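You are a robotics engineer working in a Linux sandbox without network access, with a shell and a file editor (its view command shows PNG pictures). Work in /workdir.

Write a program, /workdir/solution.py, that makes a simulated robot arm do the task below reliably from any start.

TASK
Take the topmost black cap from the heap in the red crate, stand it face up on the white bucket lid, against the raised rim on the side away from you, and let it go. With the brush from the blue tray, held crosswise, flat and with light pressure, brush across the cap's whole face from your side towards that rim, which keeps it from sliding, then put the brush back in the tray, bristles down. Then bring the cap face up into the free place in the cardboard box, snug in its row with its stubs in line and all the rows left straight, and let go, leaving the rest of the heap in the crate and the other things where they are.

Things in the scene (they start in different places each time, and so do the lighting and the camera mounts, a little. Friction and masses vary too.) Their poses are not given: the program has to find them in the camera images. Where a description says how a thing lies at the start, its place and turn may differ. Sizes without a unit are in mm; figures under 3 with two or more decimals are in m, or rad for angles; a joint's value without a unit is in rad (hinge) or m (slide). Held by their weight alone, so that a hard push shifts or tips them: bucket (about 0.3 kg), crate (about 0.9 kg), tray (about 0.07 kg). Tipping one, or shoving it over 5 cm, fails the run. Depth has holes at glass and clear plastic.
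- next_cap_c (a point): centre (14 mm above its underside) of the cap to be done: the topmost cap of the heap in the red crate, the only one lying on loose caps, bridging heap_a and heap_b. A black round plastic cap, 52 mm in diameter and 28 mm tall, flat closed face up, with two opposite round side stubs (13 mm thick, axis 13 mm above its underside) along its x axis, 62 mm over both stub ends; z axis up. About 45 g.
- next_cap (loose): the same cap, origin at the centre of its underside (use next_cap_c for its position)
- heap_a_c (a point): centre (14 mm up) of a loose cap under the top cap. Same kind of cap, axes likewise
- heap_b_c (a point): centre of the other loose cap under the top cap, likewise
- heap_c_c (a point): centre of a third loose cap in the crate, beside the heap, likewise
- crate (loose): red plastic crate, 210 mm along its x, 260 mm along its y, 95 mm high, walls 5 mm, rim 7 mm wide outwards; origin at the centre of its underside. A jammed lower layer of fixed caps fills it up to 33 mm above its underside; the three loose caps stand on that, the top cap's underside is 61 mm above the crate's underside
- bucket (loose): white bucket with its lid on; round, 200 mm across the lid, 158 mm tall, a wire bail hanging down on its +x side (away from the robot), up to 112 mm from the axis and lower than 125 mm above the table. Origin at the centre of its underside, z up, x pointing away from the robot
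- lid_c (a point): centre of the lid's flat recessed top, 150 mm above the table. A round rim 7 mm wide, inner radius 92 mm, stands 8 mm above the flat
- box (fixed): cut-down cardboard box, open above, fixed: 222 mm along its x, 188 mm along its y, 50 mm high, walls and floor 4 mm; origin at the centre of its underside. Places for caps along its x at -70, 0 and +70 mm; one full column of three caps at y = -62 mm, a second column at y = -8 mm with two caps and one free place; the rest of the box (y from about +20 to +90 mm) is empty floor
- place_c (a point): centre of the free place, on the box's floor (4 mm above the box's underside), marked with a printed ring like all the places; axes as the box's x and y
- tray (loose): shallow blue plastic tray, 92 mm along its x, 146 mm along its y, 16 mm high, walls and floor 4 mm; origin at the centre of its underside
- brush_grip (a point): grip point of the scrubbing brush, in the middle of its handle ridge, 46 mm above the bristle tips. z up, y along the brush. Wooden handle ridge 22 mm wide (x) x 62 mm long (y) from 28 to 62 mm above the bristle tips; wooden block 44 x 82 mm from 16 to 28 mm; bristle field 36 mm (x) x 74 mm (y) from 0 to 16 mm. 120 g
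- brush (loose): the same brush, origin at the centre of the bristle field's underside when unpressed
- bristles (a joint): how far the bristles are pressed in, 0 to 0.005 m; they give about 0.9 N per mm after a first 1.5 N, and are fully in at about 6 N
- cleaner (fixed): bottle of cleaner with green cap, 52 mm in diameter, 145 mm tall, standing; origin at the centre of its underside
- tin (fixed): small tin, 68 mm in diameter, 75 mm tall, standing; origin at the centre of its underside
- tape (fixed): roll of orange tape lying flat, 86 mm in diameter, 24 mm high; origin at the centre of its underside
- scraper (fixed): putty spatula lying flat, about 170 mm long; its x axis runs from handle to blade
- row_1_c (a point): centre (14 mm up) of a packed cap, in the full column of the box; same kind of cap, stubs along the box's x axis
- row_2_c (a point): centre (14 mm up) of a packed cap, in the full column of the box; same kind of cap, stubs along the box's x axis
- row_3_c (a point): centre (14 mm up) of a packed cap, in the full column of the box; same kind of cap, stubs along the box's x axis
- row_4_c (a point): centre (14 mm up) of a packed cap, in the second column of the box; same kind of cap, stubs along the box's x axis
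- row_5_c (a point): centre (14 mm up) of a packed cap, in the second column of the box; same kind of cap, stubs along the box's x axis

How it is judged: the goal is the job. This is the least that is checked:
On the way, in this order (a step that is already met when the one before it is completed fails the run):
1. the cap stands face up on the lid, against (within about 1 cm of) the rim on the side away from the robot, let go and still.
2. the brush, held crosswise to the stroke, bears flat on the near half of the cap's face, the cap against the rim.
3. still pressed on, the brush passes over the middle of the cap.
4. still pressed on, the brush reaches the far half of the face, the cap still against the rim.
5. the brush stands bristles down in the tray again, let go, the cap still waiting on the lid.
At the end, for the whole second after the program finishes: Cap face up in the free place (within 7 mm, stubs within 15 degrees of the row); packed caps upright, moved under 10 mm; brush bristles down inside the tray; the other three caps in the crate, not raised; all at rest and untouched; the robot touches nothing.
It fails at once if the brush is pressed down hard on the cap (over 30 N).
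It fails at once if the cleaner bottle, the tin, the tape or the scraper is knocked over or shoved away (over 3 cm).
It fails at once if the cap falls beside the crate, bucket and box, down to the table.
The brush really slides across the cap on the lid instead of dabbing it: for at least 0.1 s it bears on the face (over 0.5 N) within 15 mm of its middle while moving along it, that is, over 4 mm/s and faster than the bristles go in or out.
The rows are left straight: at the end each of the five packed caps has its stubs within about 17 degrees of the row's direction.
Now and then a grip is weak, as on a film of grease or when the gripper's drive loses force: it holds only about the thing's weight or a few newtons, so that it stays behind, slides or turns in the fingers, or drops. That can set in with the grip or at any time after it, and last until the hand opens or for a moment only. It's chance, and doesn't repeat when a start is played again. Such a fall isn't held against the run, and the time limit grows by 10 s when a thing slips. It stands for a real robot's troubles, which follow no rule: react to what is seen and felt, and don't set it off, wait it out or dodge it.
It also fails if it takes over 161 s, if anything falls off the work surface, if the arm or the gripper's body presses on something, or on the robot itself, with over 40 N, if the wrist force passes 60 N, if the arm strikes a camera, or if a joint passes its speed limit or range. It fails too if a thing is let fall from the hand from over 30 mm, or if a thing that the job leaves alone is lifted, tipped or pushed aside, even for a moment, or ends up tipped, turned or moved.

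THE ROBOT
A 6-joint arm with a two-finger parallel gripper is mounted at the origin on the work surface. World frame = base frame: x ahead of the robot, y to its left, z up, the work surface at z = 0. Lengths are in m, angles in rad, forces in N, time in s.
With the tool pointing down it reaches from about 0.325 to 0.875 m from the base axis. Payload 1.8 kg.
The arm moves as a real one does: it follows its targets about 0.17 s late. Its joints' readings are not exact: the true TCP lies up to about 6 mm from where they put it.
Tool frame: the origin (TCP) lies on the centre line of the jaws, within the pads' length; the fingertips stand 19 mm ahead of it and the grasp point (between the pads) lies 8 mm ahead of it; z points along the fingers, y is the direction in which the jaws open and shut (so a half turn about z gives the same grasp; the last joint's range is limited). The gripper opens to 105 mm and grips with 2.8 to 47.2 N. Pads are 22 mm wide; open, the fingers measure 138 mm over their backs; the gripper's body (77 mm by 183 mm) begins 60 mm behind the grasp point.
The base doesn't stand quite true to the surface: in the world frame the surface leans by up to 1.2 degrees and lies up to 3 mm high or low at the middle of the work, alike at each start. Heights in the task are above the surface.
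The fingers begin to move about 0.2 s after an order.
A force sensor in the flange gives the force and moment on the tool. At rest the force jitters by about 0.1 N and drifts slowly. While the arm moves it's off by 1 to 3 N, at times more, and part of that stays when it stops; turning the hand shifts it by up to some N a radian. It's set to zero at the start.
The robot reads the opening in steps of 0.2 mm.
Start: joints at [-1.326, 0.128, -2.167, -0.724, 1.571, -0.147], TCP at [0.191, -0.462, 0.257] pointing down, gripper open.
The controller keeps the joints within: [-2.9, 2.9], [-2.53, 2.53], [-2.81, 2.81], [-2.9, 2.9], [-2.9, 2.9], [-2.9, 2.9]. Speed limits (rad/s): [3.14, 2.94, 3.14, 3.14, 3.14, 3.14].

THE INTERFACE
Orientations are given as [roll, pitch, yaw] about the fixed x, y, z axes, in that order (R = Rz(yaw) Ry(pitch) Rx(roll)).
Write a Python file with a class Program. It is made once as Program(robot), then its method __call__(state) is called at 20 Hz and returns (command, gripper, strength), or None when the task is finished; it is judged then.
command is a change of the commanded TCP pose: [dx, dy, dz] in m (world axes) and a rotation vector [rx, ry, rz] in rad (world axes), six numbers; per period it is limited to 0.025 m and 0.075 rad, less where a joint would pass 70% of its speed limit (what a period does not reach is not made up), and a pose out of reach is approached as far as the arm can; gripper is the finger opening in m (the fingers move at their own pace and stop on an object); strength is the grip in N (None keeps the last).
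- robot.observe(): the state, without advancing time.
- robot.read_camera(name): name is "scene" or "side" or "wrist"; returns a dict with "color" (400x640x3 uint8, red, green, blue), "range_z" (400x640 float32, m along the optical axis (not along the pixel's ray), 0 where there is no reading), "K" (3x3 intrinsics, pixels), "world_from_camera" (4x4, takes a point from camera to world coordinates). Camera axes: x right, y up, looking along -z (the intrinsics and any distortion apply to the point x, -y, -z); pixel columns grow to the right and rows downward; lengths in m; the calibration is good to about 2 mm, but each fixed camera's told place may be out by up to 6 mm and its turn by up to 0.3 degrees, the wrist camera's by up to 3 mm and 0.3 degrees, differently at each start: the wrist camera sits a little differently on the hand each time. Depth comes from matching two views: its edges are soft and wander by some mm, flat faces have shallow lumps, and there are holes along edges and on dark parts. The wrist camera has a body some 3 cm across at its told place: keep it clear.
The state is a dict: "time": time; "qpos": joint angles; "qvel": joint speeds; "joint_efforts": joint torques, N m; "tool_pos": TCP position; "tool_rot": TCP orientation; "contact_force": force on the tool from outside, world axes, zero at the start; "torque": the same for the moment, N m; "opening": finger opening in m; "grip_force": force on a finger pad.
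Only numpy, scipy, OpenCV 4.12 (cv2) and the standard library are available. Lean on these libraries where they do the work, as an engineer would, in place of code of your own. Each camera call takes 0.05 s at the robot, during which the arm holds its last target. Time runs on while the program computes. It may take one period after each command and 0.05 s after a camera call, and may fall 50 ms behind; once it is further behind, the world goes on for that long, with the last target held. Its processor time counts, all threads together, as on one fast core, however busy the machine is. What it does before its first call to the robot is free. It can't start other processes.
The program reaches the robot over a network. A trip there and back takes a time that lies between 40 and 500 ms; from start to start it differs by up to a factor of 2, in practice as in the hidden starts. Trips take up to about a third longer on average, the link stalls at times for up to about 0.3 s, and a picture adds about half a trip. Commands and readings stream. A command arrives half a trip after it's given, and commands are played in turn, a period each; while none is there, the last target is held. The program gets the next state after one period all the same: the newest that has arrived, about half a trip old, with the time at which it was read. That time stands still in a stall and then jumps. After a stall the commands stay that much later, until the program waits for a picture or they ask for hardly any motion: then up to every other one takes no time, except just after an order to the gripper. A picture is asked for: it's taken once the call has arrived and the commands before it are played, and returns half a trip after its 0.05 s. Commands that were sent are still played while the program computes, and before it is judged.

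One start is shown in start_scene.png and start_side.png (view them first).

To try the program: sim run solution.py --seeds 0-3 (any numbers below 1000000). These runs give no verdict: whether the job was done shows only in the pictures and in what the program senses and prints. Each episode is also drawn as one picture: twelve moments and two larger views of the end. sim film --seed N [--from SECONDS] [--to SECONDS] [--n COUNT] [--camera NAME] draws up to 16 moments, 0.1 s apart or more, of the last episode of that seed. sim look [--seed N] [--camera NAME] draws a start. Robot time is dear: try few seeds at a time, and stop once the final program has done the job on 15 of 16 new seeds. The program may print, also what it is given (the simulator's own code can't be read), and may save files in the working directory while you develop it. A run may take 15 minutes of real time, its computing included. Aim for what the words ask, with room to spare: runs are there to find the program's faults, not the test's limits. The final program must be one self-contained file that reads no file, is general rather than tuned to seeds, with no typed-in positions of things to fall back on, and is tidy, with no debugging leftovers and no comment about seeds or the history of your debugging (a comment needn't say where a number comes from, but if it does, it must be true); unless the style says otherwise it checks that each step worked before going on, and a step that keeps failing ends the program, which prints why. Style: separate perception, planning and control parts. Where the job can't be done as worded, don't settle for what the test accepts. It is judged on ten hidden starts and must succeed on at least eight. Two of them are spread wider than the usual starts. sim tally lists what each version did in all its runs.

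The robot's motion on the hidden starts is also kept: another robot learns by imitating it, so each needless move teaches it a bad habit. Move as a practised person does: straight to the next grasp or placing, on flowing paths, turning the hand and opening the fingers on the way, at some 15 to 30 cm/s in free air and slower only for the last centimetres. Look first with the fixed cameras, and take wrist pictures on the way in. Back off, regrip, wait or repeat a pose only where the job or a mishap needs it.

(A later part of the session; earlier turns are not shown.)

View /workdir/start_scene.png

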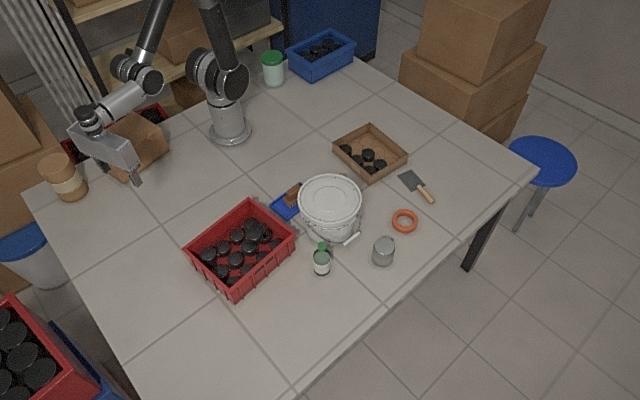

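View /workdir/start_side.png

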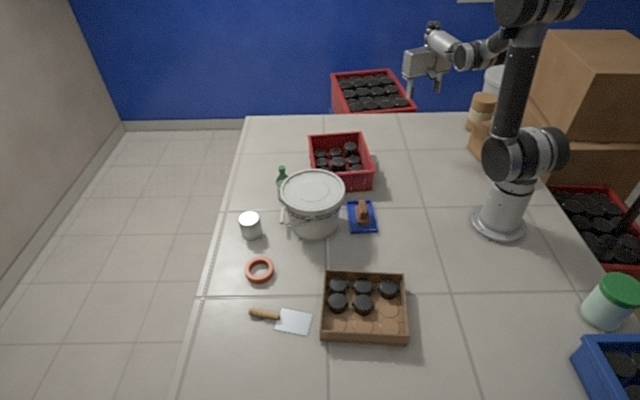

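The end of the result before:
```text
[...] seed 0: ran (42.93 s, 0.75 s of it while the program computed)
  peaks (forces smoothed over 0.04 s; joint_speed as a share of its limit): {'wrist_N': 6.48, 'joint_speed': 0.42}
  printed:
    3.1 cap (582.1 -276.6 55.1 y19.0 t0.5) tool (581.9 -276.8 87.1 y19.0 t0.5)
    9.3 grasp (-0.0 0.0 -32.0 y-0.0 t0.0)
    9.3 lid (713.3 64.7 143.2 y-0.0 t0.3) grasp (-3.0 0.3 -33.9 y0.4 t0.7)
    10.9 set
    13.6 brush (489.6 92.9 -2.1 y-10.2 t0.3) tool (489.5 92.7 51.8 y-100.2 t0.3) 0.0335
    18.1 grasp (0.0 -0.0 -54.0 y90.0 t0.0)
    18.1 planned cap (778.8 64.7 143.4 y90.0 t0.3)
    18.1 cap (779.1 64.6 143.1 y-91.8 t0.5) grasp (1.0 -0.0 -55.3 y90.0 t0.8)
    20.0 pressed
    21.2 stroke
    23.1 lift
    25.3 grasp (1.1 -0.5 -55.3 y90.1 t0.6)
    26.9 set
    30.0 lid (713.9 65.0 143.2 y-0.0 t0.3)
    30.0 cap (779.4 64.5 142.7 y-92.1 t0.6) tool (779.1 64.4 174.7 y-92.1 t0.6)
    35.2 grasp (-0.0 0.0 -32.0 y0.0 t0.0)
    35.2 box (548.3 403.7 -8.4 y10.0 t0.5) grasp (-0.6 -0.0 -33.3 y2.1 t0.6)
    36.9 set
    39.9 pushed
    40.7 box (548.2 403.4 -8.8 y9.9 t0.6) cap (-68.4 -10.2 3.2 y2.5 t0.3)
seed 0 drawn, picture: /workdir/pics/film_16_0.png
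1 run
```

View /workdir/pics/film_16_0.png

```bash
cd /workdir; python3 dev/tr.py 0 3 44 2; python3 -c "
exec(open('dev/lib.py').read());sheet(0)"
```

View /workdir/pics/a.png

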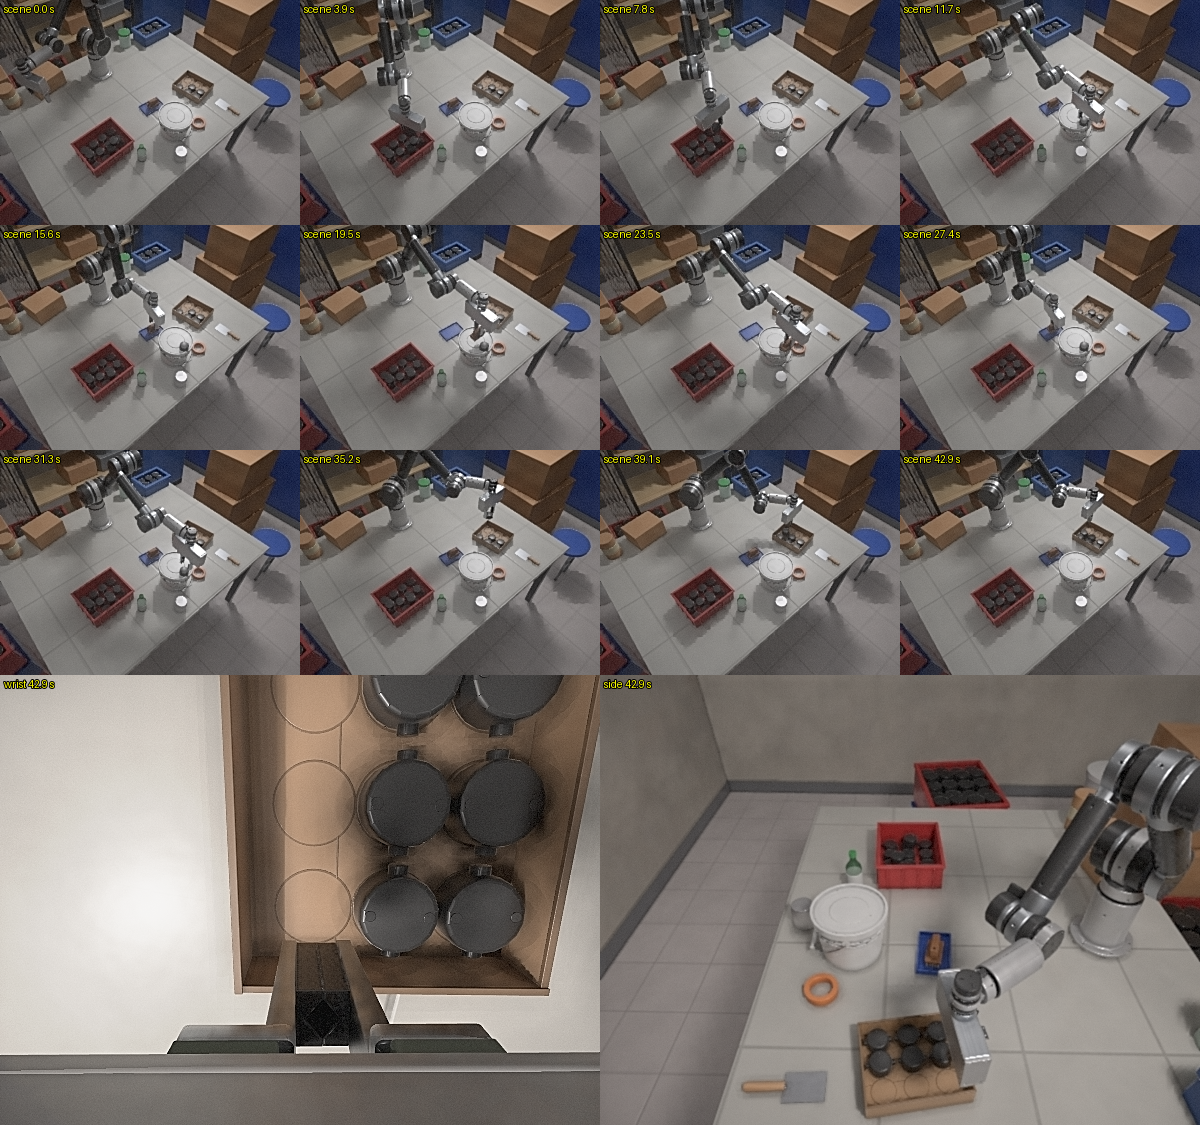

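```text
3.00 [ 575.2 -280.4  165.2] [ 463.9 -331.3  188.2] F [-0.7 -1.6  0.2] M [ 0.3  2.7 -0.2] op 72.0/72 g 0.0
   # 3.1 cap (582.1 -276.6 55.1 y19.0 t0.5) tool (581.9 -276.8 87
3.11 [ 576.0 -280.0  164.9] [ 489.8 -319.1  182.9] F [ 0.6  1.1 -0.2] M [ 1.1  0.8 -0.9] op 72.0/72 g 0.0
3.89 [ 576.2 -279.9  164.4] [ 575.8 -280.9  167.0] F [-0.3  0.1 -0.6] M [ 0.9  1.7  0.3] op 72.0/72 g 0.0
3.97 [ 576.4 -279.8  163.3] [ 576.0 -280.9  167.1] F [-0.3 -0.0 -0.3] M [ 0.6  2.0 -0.5] op 72.0/72 g 0.0
4.09 [ 576.8 -279.6  161.7] [ 576.0 -280.7  166.1] F [-0.3  0.4 -0.3] M [ 2.5  1.6 -0.7] op 72.0/72 g 0.0
4.19 [ 577.3 -279.3  159.6] [ 576.0 -280.6  165.8] F [-0.4  0.1 -0.3] M [ 2.9  2.0  0.3] op 72.0/72 g 0.0
4.29 [ 577.8 -279.0  157.5] [ 576.1 -280.5  165.7] F [-0.4  0.3 -0.3] M [ 1.2  2.7 -0.8] op 72.0/72 g 0.0
4.36 [ 578.4 -278.7  155.3] [ 576.1 -280.5  165.6] F [-0.4  0.2 -0.6] M [ 2.6  3.0 -1.3] op 72.0/72 g 0.0
4.49 [ 578.9 -278.4  153.2] [ 576.0 -280.1  164.3] F [-0.7  0.6 -0.3] M [ 1.7  1.0  0.6] op 72.0/72 g 0.0
4.58 [ 579.4 -278.2  151.1] [ 575.8 -279.7  162.6] F [-1.0  0.1 -0.1] M [ 0.3  4.4 -0.0] op 72.0/72 g 0.0
4.67 [ 579.9 -277.9  149.0] [ 575.9 -279.4  160.6] F [-2.1 -0.2 -0.4] M [ 3.3  8.2  0.9] op 72.0/72 g 0.0
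4.77 [ 580.4 -277.6  146.9] [ 576.6 -279.5  159.1] F [-3.7 -0.8  0.0] M [  0.6  12.0   1.4] op 72.0/72 g 0.0
4.88 [ 581.0 -277.3  144.8] [ 577.4 -279.5  157.0] F [-3.8 -0.5  0.3] M [  1.2  12.8   2.1] op 72.0/72 g 0.0
4.98 [ 581.4 -277.1  143.0] [ 577.9 -279.5  155.2] F [-4.2 -0.6  0.3] M [-0.7 16.8  2.2] op 72.0/72 g 0.0
5.09 [ 581.7 -276.9  139.4] [ 578.5 -279.6  153.2] F [-6.2 -0.9 -0.7] M [-1.4 20.8  2.9] op 72.0/72 g 0.0
5.18 [ 581.8 -276.9  131.2] [ 579.1 -279.3  151.3] F [-6.7 -2.6 -0.5] M [-3.8 23.5  3.5] op 72.0/72 g 0.0
5.29 [ 581.9 -276.8  117.0] [ 579.6 -279.0  149.0] F [-7.1 -2.9 -0.1] M [-6.7 25.7  5.8] op 72.0/72 g 0.0
5.38 [ 581.9 -276.8  101.8] [ 579.9 -278.7  146.9] F [-7.8 -2.8  0.2] M [-8.6 26.3  5.6] op 72.0/72 g 0.0
5.48 [ 581.9 -276.8   93.4] [ 580.2 -278.3  144.7] F [-8.6 -4.4 -0.0] M [-11.8  29.7   6.7] op 72.0/72 g 0.0
5.59 [ 581.9 -276.8   87.9] [ 580.7 -278.1  142.3] F [-9.7 -4.3  0.4] M [-13.2  31.6   8.0] op 72.0/72 g 0.0
5.68 [ 581.9 -276.8   87.1] [ 581.8 -278.5  138.9] F [-8.5 -4.9  1.0] M [-16.7  31.6   7.5] op 72.0/0 g 0.0
5.79 [ 581.9 -276.8   87.1] [ 583.4 -279.3  131.1] F [-8.8 -6.2  0.7] M [-14.0  31.2   9.3] op 72.0/0 g 0.0
5.88 [ 581.9 -276.8   87.1] [ 584.9 -279.9  120.8] F [-8.7 -6.5  1.1] M [-17.5  29.8   8.1] op 72.0/0 g 0.0
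5.99 [ 581.9 -276.8   87.1] [ 584.0 -278.9  104.8] F [-8.2 -4.7 -0.3] M [-15.1  29.8   8.0] op 72.0/0 g 0.0
6.09 [ 581.9 -276.8   87.1] [ 582.8 -277.8   94.2] F [-8.6 -5.4 -0.8] M [-16.4  30.9   7.1] op 72.0/0 g 0.0
6.17 [ 581.9 -276.8   87.1] [ 582.4 -277.4   89.7] F [-9.1 -5.7  0.0] M [-17.3  31.0   8.1] op 72.0/0 g 0.0
6.28 [ 581.9 -276.8   87.1] [ 582.5 -277.3   88.5] F [-9.4 -5.7 -0.5] M [-17.4  30.9   9.6] op 71.8/0 g 0.0
6.39 [ 581.9 -276.8   87.1] [ 582.6 -277.3   88.8] F [-8.8 -5.9  0.0] M [-17.6  30.4   9.1] op 57.3/0 g 0.0
6.49 [ 581.9 -276.8   90.6] [ 582.6 -277.3   88.8] F [-8.6 -5.7  0.0] M [-17.7  28.1   7.1] op 51.5/0 g 18.0
6.58 [ 581.9 -276.8   99.9] [ 582.5 -277.3   88.8] F [-8.5 -5.7  0.7] M [-19.5  27.0   8.0] op 51.5/0 g 18.0
6.69 [ 581.9 -276.8  114.0] [ 582.5 -277.2   88.8] F [-8.7 -5.8  0.9] M [-17.6  26.6   8.1] op 51.5/0 g 18.0
6.78 [ 581.9 -276.8  135.1] [ 582.5 -277.2   88.7] F [-9.1 -5.7  1.3] M [-24.6  30.4   8.4] op 51.5/0 g 18.0
6.85 [ 582.4 -276.0  161.6] [ 582.5 -277.2   88.8] F [-8.6 -6.0  1.4] M [-24.4  28.4   8.2] op 51.5/0 g 18.0
6.96 [ 584.8 -271.8  184.9] [ 582.5 -277.2   88.8] F [-8.8 -5.9  1.2] M [-23.5  26.7   8.2] op 51.5/0 g 18.0
7.08 [ 588.9 -264.5  201.7] [ 582.0 -276.9   88.9] F [-8.7 -5.6 -0.6] M [-18.0  29.1   9.0] op 51.5/0 g 18.0
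7.18 [ 594.9 -254.2  213.5] [ 580.3 -275.9   95.2] F [-9.3 -5.1 -1.3] M [-17.7  30.2   8.7] op 51.5/0 g 18.0
7.29 [ 603.1 -239.8  220.5] [ 579.2 -275.4  111.9] F [-9.5 -5.8 -1.6] M [-20.2  30.0   8.2] op 51.5/0 g 18.0
7.39 [ 612.7 -223.1  222.0] [ 577.5 -274.6  131.7] F [-9.5 -5.1 -0.2] M [-15.3  30.9   7.8] op 51.5/0 g 18.0
7.47 [ 622.4 -206.3  222.0] [ 578.3 -274.9  152.7] F [-9.4 -5.2 -0.8] M [-19.8  31.5   7.8] op 51.5/0 g 18.0
7.59 [ 632.0 -189.4  222.0] [ 581.9 -271.2  180.4] F [-9.1 -5.7 -0.6] M [-19.0  30.9  10.3] op 51.5/0 g 18.0
7.69 [ 641.7 -172.6  222.0] [ 586.3 -263.9  197.7] F [-9.4 -5.0  0.0] M [-18.6  32.4   9.4] op 51.5/0 g 18.0
7.79 [ 651.3 -155.8  222.0] [ 592.5 -253.2  209.1] F [-8.8 -4.6 -0.2] M [-19.8  30.8   7.7] op 51.5/0 g 18.0
7.88 [ 661.0 -139.0  222.0] [ 600.0 -240.3  215.2] F [-8.6 -4.1  0.6] M [-15.8  30.6   8.3] op 51.5/0 g 18.0
7.99 [ 670.6 -122.2  222.0] [ 609.9 -222.7  219.2] F [-9.4 -4.4 -1.2] M [-12.8  26.9   6.0] op 51.5/0 g 18.0
8.07 [ 680.3 -105.4  222.0] [ 617.3 -210.4  222.5] F [-8.6 -2.4 -0.4] M [-11.3  26.6   4.1] op 51.5/0 g 18.0
8.18 [689.9 -88.5 222.0] [ 628.8 -191.0  224.5] F [-7.5 -2.0 -0.4] M [-6.0 25.5  4.0] op 51.5/0 g 18.0
8.29 [699.6 -71.7 222.0] [ 639.1 -172.9  224.1] F [-6.0 -2.0 -1.2] M [-5.9 23.6  4.7] op 51.5/0 g 18.0
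8.37 [709.2 -54.9 222.0] [ 646.3 -160.4  223.9] F [-6.9 -2.8 -1.1] M [-3.6 23.7  2.7] op 51.5/0 g 18.0
8.49 [718.9 -38.1 222.0] [ 658.4 -139.5  223.9] F [-5.9 -0.8 -0.2] M [-2.0 20.0  3.3] op 51.5/0 g 18.0
8.59 [728.5 -21.3 222.0] [ 668.1 -122.8  224.0] F [-5.0 -0.8 -1.4] M [-2.5 18.7  1.9] op 51.5/0 g 18.0
8.67 [738.2  -4.5 222.0] [ 675.4 -110.3  224.0] F [-4.5 -1.4 -1.7] M [  0.7  15.8   1.8] op 51.5/0 g 18.0
8.78 [ 747.9   12.3  222.0] [686.7 -90.8 224.0] F [-2.2 -0.0 -0.8] M [  0.6  14.4   1.8] op 51.5/0 g 18.0
8.88 [ 757.5   29.2  222.0] [695.6 -75.5 224.1] F [-3.4 -0.3 -1.9] M [-0.1 10.9  0.8] op 51.5/0 g 18.0
8.98 [ 766.2   44.4  222.0] [706.1 -57.4 224.1] F [-2.7 -0.4  0.3] M [ 0.6  9.1  0.0] op 51.5/0 g 18.0
9.09 [ 772.5   55.3  222.0] [716.6 -39.3 224.2] F [-2.3 -0.6 -0.0] M [ 0.9  5.8  1.2] op 51.5/0 g 18.0
9.18 [ 776.2   61.8  222.0] [725.6 -24.0 224.2] F [-0.9 -0.5 -0.5] M [ 1.4  5.5 -0.9] op 51.5/0 g 18.0
9.27 [ 777.5   64.0  222.0] [733.7 -10.1 224.2] F [ 0.7 -0.2 -0.5] M [ 1.3  0.9  0.8] op 51.5/0 g 18.0
   # 9.3 grasp (-0.0 0.0 -32.0 y-0.0 t0.0)
   # 9.3 lid (713.3 64.7 143.2 y-0.0 t0.3) grasp (-3.0 0.3 -33.9 
10.07 [ 776.8   63.6  218.7] [ 776.8   62.5  223.8] F [ 2.5 -1.3 -0.5] M [-2.8 -7.1 -1.6] op 51.5/0 g 18.0
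10.19 [ 775.2   62.6  208.5] [ 777.2   62.9  223.3] F [ 2.9 -0.7 -0.3] M [-2.6 -7.4 -0.0] op 51.5/0 g 18.0
10.27 [ 774.4   62.2  194.8] [ 777.3   63.1  223.1] F [ 2.6 -0.9 -0.8] M [-3.1 -8.1  0.2] op 51.5/0 g 18.0
10.38 [ 774.4   62.2  187.5] [ 777.5   63.4  222.9] F [ 2.4 -1.2 -0.5] M [-3.4 -9.3 -1.2] op 51.5/0 g 18.0
10.49 [ 774.4   62.2  184.4] [ 777.5   63.4  222.8] F [ 2.5 -1.4 -0.7] M [-2.6 -7.6 -0.9] op 51.5/0 g 18.0
10.57 [ 774.4   62.2  181.4] [ 777.5   63.3  222.5] F [ 2.5 -1.4 -0.4] M [-2.0 -8.8 -1.2] op 51.5/0 g 18.0
10.68 [ 775.3   62.2  178.7] [ 778.5   62.6  220.0] F [ 3.6 -1.1  1.3] M [ -2.8 -12.0   1.3] op 51.5/0 g 18.0
10.77 [ 777.4   62.2  178.0] [ 777.3   62.1  210.7] F [ 2.1 -1.4  0.4] M [-2.5 -7.7 -0.3] op 51.5/0 g 18.0
10.89 [ 778.4   62.2  177.7] [ 774.8   61.9  193.6] F [ 3.1 -1.5 -0.9] M [-2.1 -5.4 -0.1] op 51.5/0 g 18.0
   # 10.9 set
10.99 [ 778.4   62.2  177.7] [ 774.3   61.9  186.4] F [ 2.7 -0.9 -1.4] M [-3.0 -9.2  1.2] op 51.5/0 g 18.0
11.09 [ 778.4   62.2  177.7] [ 774.6   61.9  184.1] F [ 2.8 -1.1 -0.6] M [-1.7 -6.7 -0.9] op 51.5/66 g 18.0
11.18 [ 778.4   62.2  177.7] [ 775.0   61.9  182.9] F [ 2.5 -1.0 -0.9] M [-1.5 -6.2 -0.4] op 51.5/66 g 18.0
11.29 [ 778.4   62.2  177.7] [ 774.9   62.0  179.2] F [ 2.3 -1.3 -0.7] M [-1.5 -7.1  0.2] op 51.5/66 g 18.0
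11.37 [ 778.4   62.2  177.7] [ 774.8   62.0  176.5] F [ 1.8 -1.5  5.3] M [-5.1  0.2 -1.5] op 51.5/66 g 18.0
11.47 [ 778.4   62.2  177.7] [ 776.4   62.0  176.5] F [ 1.9 -1.0  1.9] M [-1.0  2.8  0.9] op 51.5/66 g 18.0
11.59 [ 778.4   62.2  177.7] [ 777.2   62.0  176.7] F [ 2.6 -0.8 -0.4] M [-1.7 -7.9  0.4] op 51.5/66 g 18.0
11.68 [ 778.4   62.2  177.7] [ 777.9   62.0  177.3] F [ 2.3 -1.0 -0.5] M [-1.3  5.7 -0.5] op 51.9/66 g 2.4
11.77 [ 778.4   62.2  178.6] [ 778.5   61.9  178.1] F [ 2.7 -1.4 -0.3] M [-1.9 -8.8 -1.5] op 61.3/66 g 0.0
11.89 [ 778.4   62.2  185.3] [ 778.9   61.9  178.6] F [ 3.4 -1.4 -0.6] M [-2.2 -8.4 -0.8] op 65.7/66 g 0.0
11.99 [ 777.9   62.2  196.0] [ 779.0   61.9  178.8] F [ 3.1 -0.9 -0.2] M [-1.0 -7.8  0.4] op 65.9/66 g 0.0
12.09 [ 772.1   62.7  207.2] [ 778.7   61.9  178.5] F [ 3.2 -0.9 -0.2] M [-1.7 -8.3 -0.8] op 65.9/66 g 0.0
12.19 [ 758.8   63.9  216.2] [ 778.6   62.0  178.4] F [ 3.0 -1.0 -0.4] M [-0.7 -8.5  0.5] op 65.9/66 g 0.0
12.29 [ 737.1   65.8  222.3] [ 778.4   62.0  178.2] F [ 2.7 -0.9 -0.2] M [-1.6 -9.5 -2.8] op 65.9/66 g 0.0
12.38 [ 710.9   68.1  224.8] [ 778.1   61.9  178.1] F [ 2.7 -0.6 -0.5] M [-0.0 -8.9  0.8] op 65.9/66 g 0.0
12.47 [ 684.6   70.4  225.0] [ 777.4   61.9  179.1] F [ 2.7 -0.3 -0.9] M [-1.9 -9.7  0.7] op 65.9/66 g 0.0
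12.57 [ 658.3   72.7  225.0] [ 776.2   61.8  188.1] F [ 2.8  0.3 -1.8] M [-1.9 -8.9 -0.3] op 65.9/66 g 0.0
12.69 [ 632.0   75.0  225.0] [ 772.9   61.4  210.4] F [ 3.5 -1.4  0.7] M [ -1.4 -16.2  -0.4] op 65.9/66 g 0.0
12.78 [ 605.7   77.3  225.0] [ 760.4   61.4  217.8] F [ 3.4 -0.9 -0.7] M [ -1.4 -11.7   1.6] op 65.9/66 g 0.0
12.89 [ 579.4   79.6  225.0] [ 736.0   63.1  224.3] F [ 2.9 -1.6 -0.2] M [ -3.6 -11.0   0.7] op 65.9/66 g 0.0
12.98 [ 553.1   81.9  224.8] [ 713.8   65.2  227.8] F [ 3.2 -1.8  0.5] M [ -2.0 -10.6  -0.0] op 65.9/66 g 0.0
13.09 [ 527.0   84.2  222.6] [ 686.1   67.6  229.5] F [ 3.6 -0.8 -0.4] M [-3.5 -8.1  0.8] op 65.9/66 g 0.0
13.18 [ 504.8   86.2  216.8] [ 662.1   69.8  229.6] F [ 3.3 -0.9  0.2] M [ -2.9 -10.6   0.3] op 65.9/66 g 0.0
13.28 [ 491.0   87.4  208.0] [ 638.0   72.0  229.5] F [ 2.9 -0.8 -1.3] M [ -4.1 -11.2  -0.0] op 65.9/66 g 0.0
13.38 [ 484.9   87.9  197.5] [ 609.6   74.6  229.4] F [ 3.8 -1.3 -0.8] M [ -3.1 -10.0  -0.4] op 65.9/66 g 0.0
13.48 [ 484.0   88.0  190.9] [ 583.4   77.0  229.3] F [ 2.5 -0.6 -0.1] M [-2.7 -8.9  0.0] op 65.9/66 g 0.0
   # 13.6 brush (489.6 92.9 -2.1 y-10.2 t0.3) tool (489.5 92.7 51
13.59 [ 484.1   88.1  189.3] [ 555.1   79.6  228.8] F [ 3.7 -1.4 -0.8] M [ -3.2 -10.4   1.0] op 65.9/46 g 0.0
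14.39 [ 485.2   89.0  183.6] [ 485.0   87.1  192.3] F [ 3.4 -1.5  0.0] M [ -5.4 -10.0   1.7] op 65.9/46 g 0.0
14.48 [ 487.0   90.6  171.8] [ 484.7   87.3  191.9] F [ 3.4 -1.6  0.1] M [ -4.2 -11.1  -0.6] op 65.9/46 g 0.0
14.59 [ 488.8   92.1  153.0] [ 484.4   87.4  191.5] F [ 3.5 -1.4 -0.3] M [ -4.9 -10.5   0.7] op 65.9/46 g 0.0
14.69 [ 489.5   92.7  132.1] [ 484.3   87.4  191.2] F [ 3.4 -1.6 -0.0] M [ -4.4 -10.4   0.8] op 65.9/46 g 0.0
14.78 [ 489.5   92.7  114.8] [ 484.5   87.6  190.9] F [ 3.4 -1.5  0.4] M [ -4.8 -11.2   0.2] op 65.9/46 g 0.0
14.89 [ 489.5   92.7   97.4] [ 485.4   88.1  188.3] F [ 3.2 -2.0  0.6] M [ -3.9 -10.8   0.3] op 60.7/46 g 0.0
14.99 [ 489.5   92.7   80.0] [ 487.1   89.2  181.1] F [ 3.3 -1.7  0.8] M [ -5.8 -10.2  -0.2] op 48.4/46 g 0.0
15.06 [ 489.5   92.7   65.8] [ 488.3   90.1  172.9] F [ 3.3 -1.3  1.0] M [ -3.6 -10.5   0.6] op 46.6/46 g 0.0
15.18 [ 489.5   92.7   58.0] [ 490.1   91.5  152.9] F [ 3.9 -1.2  0.9] M [ -5.4 -11.7   0.7] op 46.0/46 g 0.0
15.28 [ 489.5   92.7   52.7] [ 489.9   92.1  131.0] F [ 4.1 -1.5 -0.2] M [ -4.4 -12.1  -0.1] op 46.0/46 g 0.0
15.38 [ 489.5   92.7   51.8] [ 489.8   92.4  112.8] F [ 3.7 -2.5  0.1] M [ -6.2 -10.3   0.7] op 46.0/0 g 0.0
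15.48 [ 489.5   92.7   51.8] [ 489.9   92.7   95.6] F [ 3.3 -1.8  0.8] M [ -5.0 -10.9  -0.3] op 46.0/0 g 0.0
15.57 [ 489.5   92.7   51.8] [ 489.5   92.9   80.1] F [ 3.7 -2.6  0.5] M [ -6.0 -12.8   1.1] op 46.0/0 g 0.0
15.68 [ 489.5   92.7   51.8] [ 488.3   93.0   65.8] F [ 4.7 -2.0 -0.4] M [ -5.5 -10.9  -0.9] op 46.0/0 g 0.0
15.77 [ 489.5   92.7   51.8] [ 487.4   93.1   57.4] F [ 4.0 -2.0 -0.2] M [ -5.6 -11.8   1.3] op 46.0/0 g 0.0
15.89 [ 489.5   92.7   51.8] [ 487.2   93.2   52.5] F [ 3.8 -1.8 -0.2] M [ -4.9 -10.0   0.3] op 46.0/0 g 0.0
15.99 [ 489.5   92.7   51.8] [ 487.7   93.2   52.5] F [ 3.4 -1.7  0.3] M [ -5.0 -10.9   0.3] op 43.8/0 g 0.0
16.07 [ 489.5   92.7   51.8] [ 488.0   93.2   52.8] F [ 3.6 -1.7  0.3] M [ -4.2 -12.4   0.3] op 31.4/0 g 0.0
16.15 [ 489.5   92.7   52.7] [ 488.1   93.2   52.9] F [ 3.6 -1.7  0.2] M [-2.9 -7.1  0.8] op 21.9/0 g 18.0
16.29 [ 489.5   92.7   59.7] [ 488.1   93.2   52.9] F [ 3.3 -1.6  0.3] M [-1.2 -2.4  0.3] op 21.9/0 g 18.0
16.39 [ 489.5   92.7   70.8] [ 488.1   93.2   52.9] F [ 3.4 -1.6  0.4] M [-2.8 -4.1  0.1] op 21.9/0 g 18.0
16.49 [ 489.5   92.7   88.2] [ 488.2   93.2   52.7] F [ 3.1 -1.8  0.4] M [-3.5  6.5 -0.6] op 21.9/0 g 18.0
16.56 [ 489.5   92.7  112.5] [ 488.6   93.3   52.5] F [ 3.1 -1.9  0.5] M [-4.0  5.1  0.5] op 21.9/0 g 18.0
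16.69 [ 489.5   92.7  139.4] [ 488.9   93.3   52.5] F [ 2.8 -1.3  0.4] M [-3.8  6.2 -1.0] op 21.9/0 g 18.0
16.78 [ 489.5   92.7  166.2] [ 488.9   93.3   52.5] F [ 3.0 -1.7  0.1] M [-3.7  6.1 -1.2] op 21.9/0 g 18.0
16.88 [ 492.7   92.3  192.5] [ 488.4   93.2   54.9] F [ 4.4 -2.2 -2.4] M [-6.5 -9.5 -0.2] op 21.9/0 g 18.0
16.98 [ 501.2   91.2  213.0] [ 489.2   93.1   64.2] F [ 3.4 -1.9 -2.2] M [ -4.5 -11.6  -0.8] op 21.9/0 g 18.0
17.09 [ 514.2   89.5  227.8] [ 489.8   92.8   82.8] F [ 4.3 -2.2 -1.5] M [ -6.3 -14.4   1.0] op 21.9/0 g 18.0
17.19 [ 532.5   87.1  237.8] [ 488.6   92.5  103.8] F [ 3.9 -2.3 -2.4] M [ -4.9 -10.3   0.1] op 21.9/0 g 18.0
17.29 [ 557.1   83.8  242.7] [ 489.4   92.1  130.2] F [ 3.3 -2.0 -1.9] M [ -4.6 -11.6  -0.7] op 21.9/0 g 18.0
17.39 [ 583.4   80.4  243.1] [ 490.6   91.7  157.8] F [ 3.8 -2.0 -1.9] M [-4.6 -9.8 -0.3] op 21.9/0 g 18.0
17.48 [ 609.7   76.9  243.1] [ 493.3   91.5  180.4] F [ 4.2 -0.8 -2.5] M [-5.3 -7.6  0.8] op 21.9/0 g 18.0
17.56 [ 636.0   73.5  243.1] [ 498.6   91.5  200.8] F [ 2.7 -1.0 -2.6] M [-4.0 -5.1 -0.2] op 21.9/0 g 18.0
17.69 [ 661.8   70.1  243.1] [ 513.1   89.9  224.7] F [ 2.3 -1.2 -1.2] M [-2.2 -5.1  1.1] op 21.9/0 g 18.0
17.77 [ 682.2   67.4  243.1] [ 526.6   88.1  236.2] F [ 2.6 -1.3 -1.8] M [-5.2 -1.6 -0.3] op 21.9/0 g 18.0
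17.89 [ 695.7   65.6  243.1] [ 552.7   84.8  248.3] F [ 3.6  0.0 -0.5] M [-3.1 -6.2 -0.3] op 21.9/0 g 18.0
17.99 [ 702.5   64.7  243.1] [ 577.4   81.6  250.1] F [ 2.5 -0.5 -1.4] M [-4.3 -8.6 -0.8] op 21.9/0 g 18.0
   # 18.1 grasp (0.0 -0.0 -54.0 y90.0 t0.0)
   # 18.1 planned cap (778.8 64.7 143.4 y90.0 t0.3)
   # 18.1 cap (779.1 64.6 143.1 y-91.8 t0.5) grasp (1.0 -0.0 -55.
18.07 [ 704.3   64.6  243.1] [ 596.5   79.0  249.4] F [ 2.8 -0.3 -1.2] M [-3.6 -7.8  0.2] op 21.9/0 g 18.0
18.88 [ 711.0   64.8  242.8] [ 703.4   64.6  246.1] F [ 2.8 -0.9 -1.4] M [-3.4 -7.2  1.0] op 21.9/0 g 18.0
18.99 [ 724.6   65.0  242.1] [ 703.5   64.5  245.3] F [ 2.6 -1.4 -1.7] M [-1.5 -7.0 -0.3] op 21.9/0 g 18.0
19.09 [ 742.6   65.4  241.3] [ 703.5   64.5  244.7] F [ 2.6 -1.4 -1.8] M [-2.6 -7.0 -0.9] op 21.9/0 g 18.0
19.16 [ 755.1   65.6  240.4] [ 703.5   64.4  244.4] F [ 2.5 -1.0 -1.4] M [-1.9 -7.3 -0.5] op 21.9/0 g 18.0
19.28 [ 760.9   65.7  235.9] [ 704.1   64.3  244.4] F [ 1.8 -0.9 -1.7] M [-2.0 -4.6 -1.5] op 21.9/0 g 18.0
< truncated lines 145-203 >
...6] [ 621.3   80.1  251.6] F [ 3.9 -1.0 -1.9] M [ -2.6 -13.5   0.7] op 21.9/0 g 18.0
24.99 [ 490.4   93.7  144.4] [ 595.0   82.4  252.5] F [ 3.0 -2.6 -1.8] M [ -3.2 -13.6   0.9] op 21.9/0 g 18.0
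25.09 [ 490.4   93.7  127.0] [ 568.8   84.9  252.0] F [ 4.0 -1.2 -2.0] M [ -4.2 -10.6  -0.9] op 21.9/0 g 18.0
25.18 [ 490.4   93.7  116.6] [ 548.5   86.8  249.8] F [ 2.9 -2.4 -1.0] M [-3.0 -8.7  1.8] op 21.9/0 g 18.0
25.26 [ 490.4   93.7  113.1] [ 531.2   88.5  244.6] F [ 3.7 -2.6 -0.8] M [-3.5 -7.8  0.7] op 21.9/0 g 18.0
   # 25.3 grasp (1.1 -0.5 -55.3 y90.1 t0.6)
26.22 [ 490.4   93.6  109.8] [ 492.3   93.2  117.1] F [ 3.6 -1.8 -1.6] M [ -4.9 -12.4   0.1] op 21.9/0 g 18.0
26.32 [ 490.6   93.6  100.0] [ 491.6   93.3  116.1] F [ 3.6 -2.0 -1.5] M [ -4.7 -12.1  -1.0] op 21.9/0 g 18.0
26.43 [ 490.7   93.6   83.7] [ 491.1   93.4  115.2] F [ 3.8 -2.3 -1.7] M [ -6.6 -13.1   0.3] op 21.9/0 g 18.0
26.52 [ 490.7   93.6   69.2] [ 490.8   93.4  114.6] F [ 3.7 -1.6 -1.4] M [ -5.8 -11.5   1.8] op 21.9/0 g 18.0
26.62 [ 490.7   93.6   61.4] [ 490.7   93.4  114.3] F [ 4.0 -2.4 -1.3] M [ -4.8 -11.6   0.2] op 21.9/0 g 18.0
26.73 [ 490.7   93.6   58.2] [ 491.0   93.5  113.5] F [ 3.7 -2.1 -0.9] M [ -4.7 -12.3  -0.4] op 21.9/0 g 18.0
26.81 [ 490.7   93.6   55.3] [ 491.7   93.7  110.2] F [ 3.4 -2.2 -0.8] M [ -5.2 -13.2   0.9] op 21.9/0 g 18.0
26.90 [ 490.7   93.6   53.1] [ 492.1   93.9  101.3] F [ 3.4 -1.9 -0.9] M [ -5.9 -13.2   0.2] op 21.9/0 g 18.0
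   # 26.9 set
26.92 [ 490.7   93.6   53.1] [ 492.1   94.0   99.0] F [ 3.9 -1.4 -1.1] M [ -5.6 -13.2   0.1] op 21.9/0 g 18.0
26.92 [ 490.7   93.6   53.1] [ 492.1   94.0   99.0] F [ 3.9 -1.4 -1.1] M [ -5.6 -13.2   0.1] op 21.9/42 g 18.0
27.22 [ 490.7   93.6   53.1] [ 488.9   94.5   60.6] F [ 3.6 -1.7 -2.2] M [ -3.9 -11.8   0.3] op 21.9/42 g 18.0
27.32 [ 490.7   93.6   53.1] [ 489.2   94.6   58.7] F [ 4.0 -1.6 -2.0] M [ -4.7 -12.4   0.3] op 21.9/42 g 18.0
27.43 [ 490.7   93.6   53.1] [ 490.3   94.6   59.6] F [ 4.1 -1.6 -1.1] M [ -3.6 -14.2  -0.5] op 21.9/42 g 18.0
27.52 [ 490.7   93.6   53.1] [ 490.5   94.6   58.4] F [ 4.1 -1.6 -1.0] M [ -3.2 -14.0  -0.1] op 21.9/42 g 18.0
27.61 [ 490.7   93.6   53.1] [ 489.8   94.6   55.7] F [ 3.7 -1.7 -1.3] M [ -4.4 -12.9   1.5] op 21.9/42 g 18.0
27.71 [ 490.7   93.6   53.1] [ 489.2   93.9   53.5] F [ 3.4 -1.7 -1.3] M [ -5.7 -12.6   0.6] op 21.9/42 g 18.0
27.82 [ 490.7   93.6   53.1] [ 489.6   93.3   53.5] F [ 3.6 -1.9  0.1] M [ -5.4 -12.9  -0.2] op 29.7/42 g 0.0
27.92 [ 490.7   93.6   54.0] [ 489.6   93.1   53.5] F [ 3.7 -1.9  0.2] M [ -5.0 -12.4   1.4] op 39.8/42 g 0.0
28.01 [ 490.7   93.6   60.9] [ 489.6   93.0   53.5] F [ 3.5 -2.2  0.0] M [ -5.2 -11.8  -0.8] op 41.6/42 g 0.0
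28.12 [ 490.7   93.6   72.0] [ 489.6   93.0   53.5] F [ 3.9 -1.4 -0.3] M [ -5.1 -11.7  -0.6] op 41.8/42 g 0.0
28.22 [ 490.7   93.6   89.4] [ 489.6   93.0   53.5] F [ 3.4 -1.6  0.1] M [ -6.6 -10.5  -0.5] op 41.8/42 g 0.0
28.32 [ 490.7   93.6  113.7] [ 489.8   93.0   53.6] F [ 3.6 -1.9 -0.0] M [-5.1 -9.4  0.9] op 42.0/42 g 0.0
28.41 [ 490.7   93.6  140.5] [ 490.6   93.0   53.9] F [ 3.9 -1.9  0.3] M [ -5.6 -12.7   0.6] op 42.0/42 g 0.0
28.42 [ 492.4   93.4  167.2] [ 490.6   93.0   54.0] F [ 3.4 -1.5  0.5] M [ -5.3 -13.2   0.5] op 42.0/42 g 0.0
28.42 [ 499.6   92.7  189.7] [ 490.6   93.0   54.0] F [ 3.4 -1.5  0.5] M [ -5.3 -13.2   0.5] op 42.0/42 g 0.0
28.72 [ 511.4   91.5  206.0] [ 491.2   92.8   73.0] F [ 4.1 -1.3 -0.7] M [ -5.7 -11.7   0.6] op 42.0/42 g 0.0
28.82 [ 528.2   89.8  217.4] [ 493.5   92.6   88.0] F [ 3.2 -2.6  0.4] M [ -4.3 -12.1   0.1] op 42.0/42 g 0.0
28.91 [ 551.4   87.5  223.9] [ 493.5   92.6   91.6] F [ 4.0 -1.9  0.6] M [ -6.8 -14.4   0.2] op 42.0/42 g 0.0
29.02 [ 577.9   84.8  225.1] [ 488.9   92.3   94.5] F [ 4.3 -0.7 -1.2] M [ -5.4 -13.5  -0.2] op 42.0/42 g 0.0
29.12 [ 604.5   82.1  225.1] [ 487.4   91.9  112.7] F [ 4.9 -1.7 -1.0] M [ -5.5 -12.7   1.9] op 42.0/42 g 0.0
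29.21 [ 631.1   79.4  225.1] [ 489.5   91.7  136.0] F [ 3.6 -3.2 -0.5] M [ -6.9 -10.7  -0.0] op 42.0/42 g 0.0
29.32 [ 657.6   76.8  225.1] [ 494.3   91.5  166.5] F [ 2.8 -2.2  1.2] M [-3.6 -9.8 -0.5] op 42.0/42 g 0.0
29.43 [ 684.2   74.1  225.1] [ 503.0   91.5  191.2] F [ 3.2 -1.9  1.3] M [-5.6 -7.9  0.5] op 42.0/42 g 0.0
29.52 [ 710.8   71.4  225.1] [ 514.0   91.3  206.2] F [ 2.3  0.1  0.2] M [-4.2 -6.8  0.6] op 42.0/42 g 0.0
29.61 [ 736.9   68.8  225.1] [ 529.6   89.9  218.4] F [ 2.6 -0.2 -1.1] M [-5.0 -5.9  0.9] op 42.0/42 g 0.0
29.72 [ 757.4   66.7  225.1] [ 554.6   87.5  229.2] F [ 3.0 -1.4 -0.0] M [-4.1 -7.4  0.2] op 42.0/42 g 0.0
29.80 [ 771.1   65.3  225.1] [ 575.5   85.5  230.9] F [ 3.0 -1.0  0.3] M [-5.0 -9.6 -0.2] op 42.0/42 g 0.0
29.92 [ 777.9   64.6  225.1] [ 605.6   82.4  230.0] F [ 3.7 -0.7 -0.7] M [ -5.0 -10.6   0.5] op 42.0/42 g 0.0
   # 30.0 lid (713.9 65.0 143.2 y-0.0 t0.3)
   # 30.0 cap (779.4 64.5 142.7 y-92.1 t0.6) tool (779.1 64.4 174
29.99 [ 778.9   64.5  224.2] [ 625.3   80.4  229.7] F [ 3.4 -0.1 -1.1] M [-3.4 -9.6  0.6] op 42.0/72 g 0.0
30.98 [ 779.0   64.5  217.5] [ 778.6   64.7  228.3] F [ 2.3 -1.4  0.3] M [-3.5 -7.4  0.6] op 42.0/72 g 0.0
31.07 [ 779.1   64.4  204.0] [ 778.8   64.4  227.6] F [ 2.5 -1.3  0.2] M [-2.5 -6.5 -0.4] op 42.0/72 g 0.0
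31.16 [ 779.1   64.4  189.2] [ 778.8   64.3  226.8] F [ 2.9 -0.7  0.1] M [-3.3 -7.2 -0.5] op 42.0/72 g 0.0
31.27 [ 779.1   64.4  180.9] [ 778.9   64.2  226.3] F [ 3.1 -0.9 -0.3] M [-2.7 -8.1 -0.6] op 42.0/72 g 0.0
31.38 [ 779.1   64.4  175.5] [ 778.9   64.1  225.9] F [ 3.0 -0.8  0.3] M [-1.7 -8.6  0.3] op 42.0/72 g 0.0
31.48 [ 779.1   64.4  174.7] [ 778.9   64.0  223.9] F [ 2.5 -0.9  0.2] M [-3.9 -3.3  0.2] op 43.2/0 g 0.0
31.55 [ 779.1   64.4  174.7] [ 781.2   63.9  221.7] F [ 3.3 -1.2  2.1] M [ -2.7 -11.7  -0.9] op 53.7/0 g 0.0
31.67 [ 779.1   64.4  174.7] [ 781.0   63.7  207.3] F [ 3.5 -0.9  0.4] M [ -2.6 -10.7   0.1] op 69.7/0 g 0.0
31.78 [ 779.1   64.4  174.7] [ 779.5   63.7  189.8] F [ 3.6 -0.6 -0.4] M [-3.5 -9.5 -0.6] op 71.8/0 g 0.0
31.82 [ 779.1   64.4  174.7] [ 779.2   63.7  185.9] F [ 3.7 -0.8 -0.1] M [-4.0 -8.4  0.4] op 72.0/0 g 0.0
31.82 [ 779.1   64.4  174.7] [ 779.2   63.7  185.9] F [ 3.7 -0.8 -0.1] M [-4.0 -8.4  0.4] op 72.0/0 g 0.0
32.06 [ 779.1   64.4  174.7] [ 779.2   63.7  175.8] F [ 2.8 -0.8  0.4] M [-2.7 -8.9  0.2] op 72.0/0 g 0.0
32.18 [ 779.1   64.4  174.7] [ 779.4   63.8  175.9] F [ 3.2 -1.3  0.4] M [-4.1 -9.3 -0.4] op 57.3/0 g 0.0
32.27 [ 779.1   64.4  178.2] [ 779.4   63.7  175.9] F [ 2.6 -1.2  0.2] M [-4.3 -8.1 -0.2] op 51.5/0 g 18.0
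32.34 [ 779.1   64.4  187.5] [ 779.4   63.7  175.9] F [ 3.1 -1.1 -0.1] M [-2.2 -8.7 -1.1] op 51.5/0 g 18.0
32.47 [ 777.1   66.6  195.8] [ 779.4   63.7  175.9] F [ 3.0 -1.4  0.1] M [-3.7 -9.1  0.8] op 51.5/0 g 18.0
32.58 [ 770.6   73.9  202.8] [ 779.4   63.7  175.9] F [ 3.1 -1.1  0.1] M [-4.1 -9.2  0.0] op 51.5/0 g 18.0
32.67 [ 759.7   86.1  207.3] [ 779.4   63.7  175.9] F [ 3.3 -1.0 -0.0] M [ -3.1 -10.2  -0.8] op 51.5/0 g 18.0
32.78 [ 745.7  101.8  209.4] [ 779.4   63.7  176.0] F [ 2.9 -1.2  0.1] M [-3.2 -9.8 -1.2] op 51.5/0 g 18.0
32.88 [ 731.5  117.7  209.7] [ 778.2   63.8  176.0] F [ 4.0 -1.5  1.2] M [ -3.1 -27.7   0.0] op 51.5/0 g 18.0
32.97 [ 717.4  133.6  209.7] [ 775.4   63.7  179.9] F [ 3.0 -1.4 -1.8] M [-2.3 -8.2 -0.2] op 51.5/0 g 18.0
33.08 [ 703.2  149.5  209.7] [ 775.3   63.8  196.1] F [ 3.8 -1.6  0.3] M [-12.0 -14.6  -1.6] op 51.5/0 g 18.0
33.18 [ 689.0  165.4  209.7] [ 769.3   71.0  206.9] F [ 4.3 -0.8  1.2] M [ -7.1 -11.7  -0.5] op 51.5/0 g 18.0
33.27 [ 674.8  181.3  209.7] [ 757.8   82.3  209.3] F [ 4.3 -0.3 -0.3] M [-2.5 -5.8  0.6] op 51.5/0 g 18.0
33.38 [ 660.6  197.2  209.7] [ 744.9   97.3  211.0] F [ 1.2 -0.7  0.3] M [ 0.5 -5.7  0.2] op 51.5/0 g 18.0
33.48 [ 646.4  213.0  209.7] [ 731.2  113.2  211.7] F [ 1.3  0.4 -0.1] M [ 0.9 -2.1 -1.1] op 51.5/0 g 18.0
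33.55 [ 632.3  228.9  209.7] [ 720.8  125.2  211.9] F [ 0.8 -0.8 -0.3] M [-0.7 -1.3 -0.5] op 51.5/0 g 18.0
33.67 [ 618.1  244.8  209.7] [ 704.4  143.9  212.0] F [ 0.6 -0.4  0.6] M [ 1.3  1.3 -0.0] op 51.5/0 g 18.0
33.77 [ 603.9  260.7  209.7] [ 689.6  160.8  212.1] F [ 0.5 -0.5 -0.3] M [ 2.5  3.8  0.9] op 51.5/0 g 18.0
33.85 [ 589.7  276.6  209.7] [ 679.5  172.3  212.0] F [ 0.1 -1.2  0.1] M [-0.2  4.7  0.4] op 51.5/0 g 18.0
33.98 [ 575.5  292.5  209.7] [ 662.2  192.0  211.9] F [-2.1 -0.6 -0.2] M [ 0.2  6.2  0.8] op 51.5/0 g 18.0
34.08 [ 561.3  308.4  209.7] [ 647.1  209.4  211.9] F [-2.2 -0.5  0.5] M [ 1.0  7.6  0.3] op 51.5/0 g 18.0
34.18 [ 547.1  324.3  209.7] [ 633.1  225.4  212.0] F [-3.7 -0.4 -1.2] M [ 0.5  9.6  2.5] op 51.5/0 g 18.0
34.26 [ 533.0  340.2  209.7] [ 622.5  237.5  212.0] F [-4.2 -1.4 -0.5] M [  1.1  12.8   1.8] op 51.5/0 g 18.0
34.38 [ 518.8  356.1  209.7] [ 605.0  257.6  212.0] F [-5.3 -1.0  0.0] M [-2.1 15.8  3.5] op 51.5/0 g 18.0
34.48 [ 504.8  371.8  207.0] [ 592.1  272.3  212.0] F [-4.8 -0.4 -0.4] M [-0.1 17.2  3.2] op 51.5/0 g 18.0
34.58 [ 493.5  384.4  198.9] [ 576.8  289.7  212.0] F [-5.8 -2.0 -1.2] M [-1.9 19.5  2.8] op 51.5/0 g 18.0
34.67 [ 485.4  393.5  186.1] [ 563.9  304.5  212.0] F [-6.2 -1.3 -0.3] M [-1.5 21.2  3.9] op 51.5/0 g 18.0
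34.77 [ 479.9  399.7  168.0] [ 549.9  320.5  212.0] F [-5.7 -0.9  0.3] M [-4.7 23.1  4.3] op 51.5/0 g 18.0
34.88 [ 477.2  402.7  147.8] [ 534.6  337.9  212.0] F [-7.3 -0.9  0.2] M [-7.2 24.3  6.4] op 51.5/0 g 18.0
34.97 [ 476.6  403.3  133.9] [ 523.0  351.4  211.8] F [-7.7 -3.8 -0.8] M [-5.5 26.2  3.7] op 51.5/0 g 18.0
35.07 [ 476.6  403.4  126.9] [ 509.9  366.7  210.2] F [-7.9 -3.4 -1.5] M [-7.2 29.7  5.5] op 51.5/0 g 18.0
   # 35.2 grasp (-0.0 0.0 -32.0 y0.0 t0.0)
   # 35.2 box (548.3 403.7 -8.4 y10.0 t0.5) grasp (-0.6 -0.0 -33.
35.17 [ 476.6  403.4  125.2] [ 499.0  380.8  206.9] F [-8.1 -4.2  0.6] M [-9.6 31.6  6.0] op 51.5/0 g 18.0
35.96 [ 476.9  404.0  118.8] [ 477.7  402.8  129.3] F [-8.5 -4.2 -0.3] M [-13.2  29.6   7.4] op 51.5/0 g 18.0
36.06 [ 477.4  404.8  105.7] [ 477.3  402.9  128.4] F [-8.3 -4.3 -0.1] M [-12.8  28.2   6.2] op 51.5/0 g 18.0
36.12 [ 477.7  405.3   86.7] [ 477.0  402.9  127.9] F [-8.3 -4.6 -0.2] M [-11.4  28.5   7.2] op 51.5/0 g 18.0
36.25 [ 477.7  405.4   69.1] [ 476.8  402.9  127.3] F [-8.1 -4.3 -0.1] M [-13.2  27.9   7.6] op 51.5/0 g 18.0
36.36 [ 477.7  405.4   52.3] [ 477.0  403.0  126.9] F [-8.6 -4.4 -0.4] M [-12.8  29.5   7.4] op 51.5/0 g 18.0
36.46 [ 477.7  405.4   41.1] [ 477.6  403.6  124.1] F [-8.5 -4.8  0.3] M [-13.7  31.4   8.0] op 51.5/0 g 18.0
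36.56 [ 477.7  405.4   36.2] [ 477.5  405.2  115.1] F [-7.9 -4.5  0.2] M [-10.7  28.2   6.3] op 51.5/0 g 18.0
36.66 [ 477.7  405.4   33.3] [ 477.0  406.2   99.8] F [-8.5 -4.4 -0.5] M [-11.5  30.2   8.3] op 51.5/0 g 18.0
36.73 [ 477.7  405.4   30.4] [ 476.5  406.6   86.4] F [-8.7 -3.8 -0.7] M [-13.9  28.1   8.0] op 51.5/0 g 18.0
   # 36.9 set
36.85 [ 477.7  405.4   29.7] [ 475.4  406.5   65.0] F [-9.1 -4.4  0.1] M [-11.6  26.6   7.9] op 51.5/0 g 18.0
36.94 [ 477.7  405.4   29.7] [ 473.8  405.7   49.7] F [-8.0 -4.0 -0.7] M [-13.6  28.7   8.0] op 51.5/0 g 18.0
37.06 [ 477.7  405.4   29.7] [ 471.9  405.0   37.0] F [-8.2 -4.5 -1.1] M [-13.5  28.2   7.1] op 51.5/57 g 18.0
37.16 [ 477.7  405.4   29.7] [ 471.9  405.1   33.2] F [-8.9 -4.3 -0.4] M [-14.1  30.2   7.1] op 51.5/57 g 18.0
37.26 [ 477.7  405.4   29.7] [ 474.0  406.2   32.8] F [-8.5 -4.3  0.4] M [-14.1  29.1   7.2] op 51.5/57 g 18.0
37.36 [ 477.7  405.4   29.7] [ 475.8  405.7   31.5] F [-8.2 -4.2 -0.3] M [-14.0  27.7   8.1] op 51.5/57 g 18.0
37.46 [ 477.7  405.4   29.7] [ 476.8  405.1   30.7] F [-8.4 -4.5 -0.1] M [-14.9  27.5   6.9] op 51.5/57 g 18.0
37.56 [ 477.7  405.4   29.7] [ 477.4  405.0   30.8] F [-8.5 -4.0 -0.4] M [-12.0  28.3   8.1] op 51.5/57 g 18.0
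37.65 [ 477.7  405.4   32.5] [ 477.7  405.0   31.0] F [-8.6 -4.4  0.5] M [-14.3  28.3   7.8] op 55.3/57 g 0.0
37.76 [ 477.7  405.4   40.4] [ 477.9  405.0   31.0] F [-8.6 -4.3  0.2] M [-13.3  30.4   8.7] op 56.9/57 g 0.0
37.86 [ 477.7  405.4   49.3] [ 477.9  404.9   30.8] F [-9.0 -4.4  0.2] M [-14.3  29.5   7.5] op 56.9/57 g 0.0
37.95 [ 477.7  405.4   54.9] [ 477.8  404.9   30.7] F [-8.5 -4.1  0.5] M [-14.1  27.9   5.4] op 57.1/57 g 0.0
38.02 [ 477.5  406.2   55.7] [ 477.8  404.9   30.7] F [-8.9 -4.2  0.2] M [-12.0  28.2   8.4] op 57.1/0 g 0.0
38.16 [ 476.3  412.8   55.6] [ 477.8  404.9   30.7] F [-8.4 -4.4  0.0] M [-12.8  30.5   8.4] op 57.1/0 g 0.0
38.22 [ 473.8  426.1   55.6] [ 477.8  404.9   30.8] F [-8.8 -4.7 -0.6] M [-15.3  31.9   6.8] op 57.1/0 g 0.0
38.33 [ 471.0  441.1   55.5] [ 478.1  405.0   36.3] F [-8.1 -4.2 -0.8] M [-13.0  29.4   7.2] op 57.1/0 g 0.0
38.45 [ 469.4  449.6   54.8] [ 480.6  406.3   50.1] F [-8.4 -3.9 -0.0] M [-14.3  29.8   8.2] op 57.1/0 g 0.0
38.54 [ 468.9  452.2   49.4] [ 481.8  407.0   58.1] F [-8.1 -4.2  0.5] M [-12.8  29.0   8.8] op 57.1/0 g 0.0
38.64 [ 468.9  452.3   39.6] [ 480.8  406.4   58.8] F [-8.4 -3.4 -0.1] M [-11.3  27.4   7.0] op 57.1/0 g 0.0
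38.76 [ 468.8  452.4   29.7] [ 477.4  410.0   57.4] F [-7.8 -5.7  0.0] M [-23.1  27.9   5.9] op 42.2/0 g 0.0
38.84 [ 468.9  451.6   24.1] [ 476.2  422.0   59.4] F [-8.5 -4.7  0.6] M [-15.6  25.5   8.0] op 26.9/0 g 0.0
38.96 [ 469.6  447.8   23.4] [ 472.4  438.9   58.3] F [-8.0 -3.5  0.6] M [-8.2 31.3  7.9] op 5.6/0 g 0.0
39.05 [ 470.1  444.9   23.4] [ 470.0  447.1   55.5] F [-8.6 -3.9  0.6] M [-8.5 32.7  8.4] op 0.8/0 g 0.0
39.15 [ 470.6  442.0   23.3] [ 468.1  450.2   48.4] F [-8.7 -3.5  0.4] M [-10.4  27.2   6.2] op 0.4/0 g 0.0
39.25 [ 471.1  439.0   23.3] [ 467.6  450.6   38.7] F [-9.2 -4.1  0.3] M [-12.4  28.8   9.0] op 0.4/0 g 0.0
39.36 [ 471.6  436.1   23.3] [ 467.5  450.7   28.6] F [-8.8 -3.7  0.1] M [-10.2  27.9   7.2] op 0.4/0 g 0.0
39.42 [ 472.1  433.2   23.3] [ 467.1  450.4   24.8] F [-8.9 -4.8 -0.4] M [-14.3  29.6   7.8] op 0.4/0 g 0.0
39.56 [ 472.7  430.3   23.2] [ 468.4  451.4   24.8] F [-8.4 -4.4 -0.0] M [-13.2  28.7   7.5] op 0.4/0 g 0.0
39.66 [ 473.2  427.4   23.2] [ 469.1  449.2   24.6] F [-8.7 -3.8  0.4] M [-10.3  30.7   8.3] op 0.4/0 g 0.0
39.74 [ 473.7  424.6   23.2] [ 469.1  444.9   22.8] F [-8.6 -4.3  0.2] M [-10.8  30.0   7.4] op 0.4/0 g 0.0
   # 39.9 pushed
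39.86 [ 473.8  423.9   23.2] [ 469.8  439.3   21.2] F [-8.8 -3.9  0.1] M [-10.5  30.0   6.6] op 0.4/0 g 0.1
39.94 [ 473.7  424.6   23.5] [ 470.7  436.3   21.8] F [-8.2 -4.0 -0.6] M [-10.2  30.7   7.5] op 0.4/0 g 0.0
40.03 [ 472.8  429.8   26.6] [ 471.8  433.4   23.1] F [-8.8 -3.6 -0.6] M [-12.4  30.2   6.7] op 0.4/0 g 0.0
40.15 [ 472.1  433.6   34.3] [ 472.8  429.9   23.9] F [-9.0 -3.9 -0.4] M [-10.3  28.3   7.3] op 0.4/0 g 0.0
40.25 [ 472.1  434.3   47.5] [ 473.3  426.9   24.1] F [-9.0 -4.3  0.1] M [-10.1  29.1   6.9] op 0.4/0 g 0.1
40.33 [ 472.0  435.4   67.0] [ 473.8  424.7   24.0] F [-8.3 -4.2 -0.5] M [-11.7  27.7   8.2] op 0.4/0 g 0.1
40.43 [ 471.9  436.5   85.8] [ 474.0  423.9   24.2] F [-8.7 -4.1  0.1] M [-12.4  29.1   8.1] op 0.4/0 g 0.0
40.55 [ 471.8  437.2   98.3] [ 474.4  424.1   25.4] F [-8.4 -4.2 -0.4] M [-12.6  30.6   9.6] op 0.4/0 g 0.0
40.65 [ 471.8  437.5  104.4] [ 473.4  424.2   27.6] F [-8.6 -5.0 -0.6] M [-15.7  29.1   5.5] op 0.4/0 g 0.0
```

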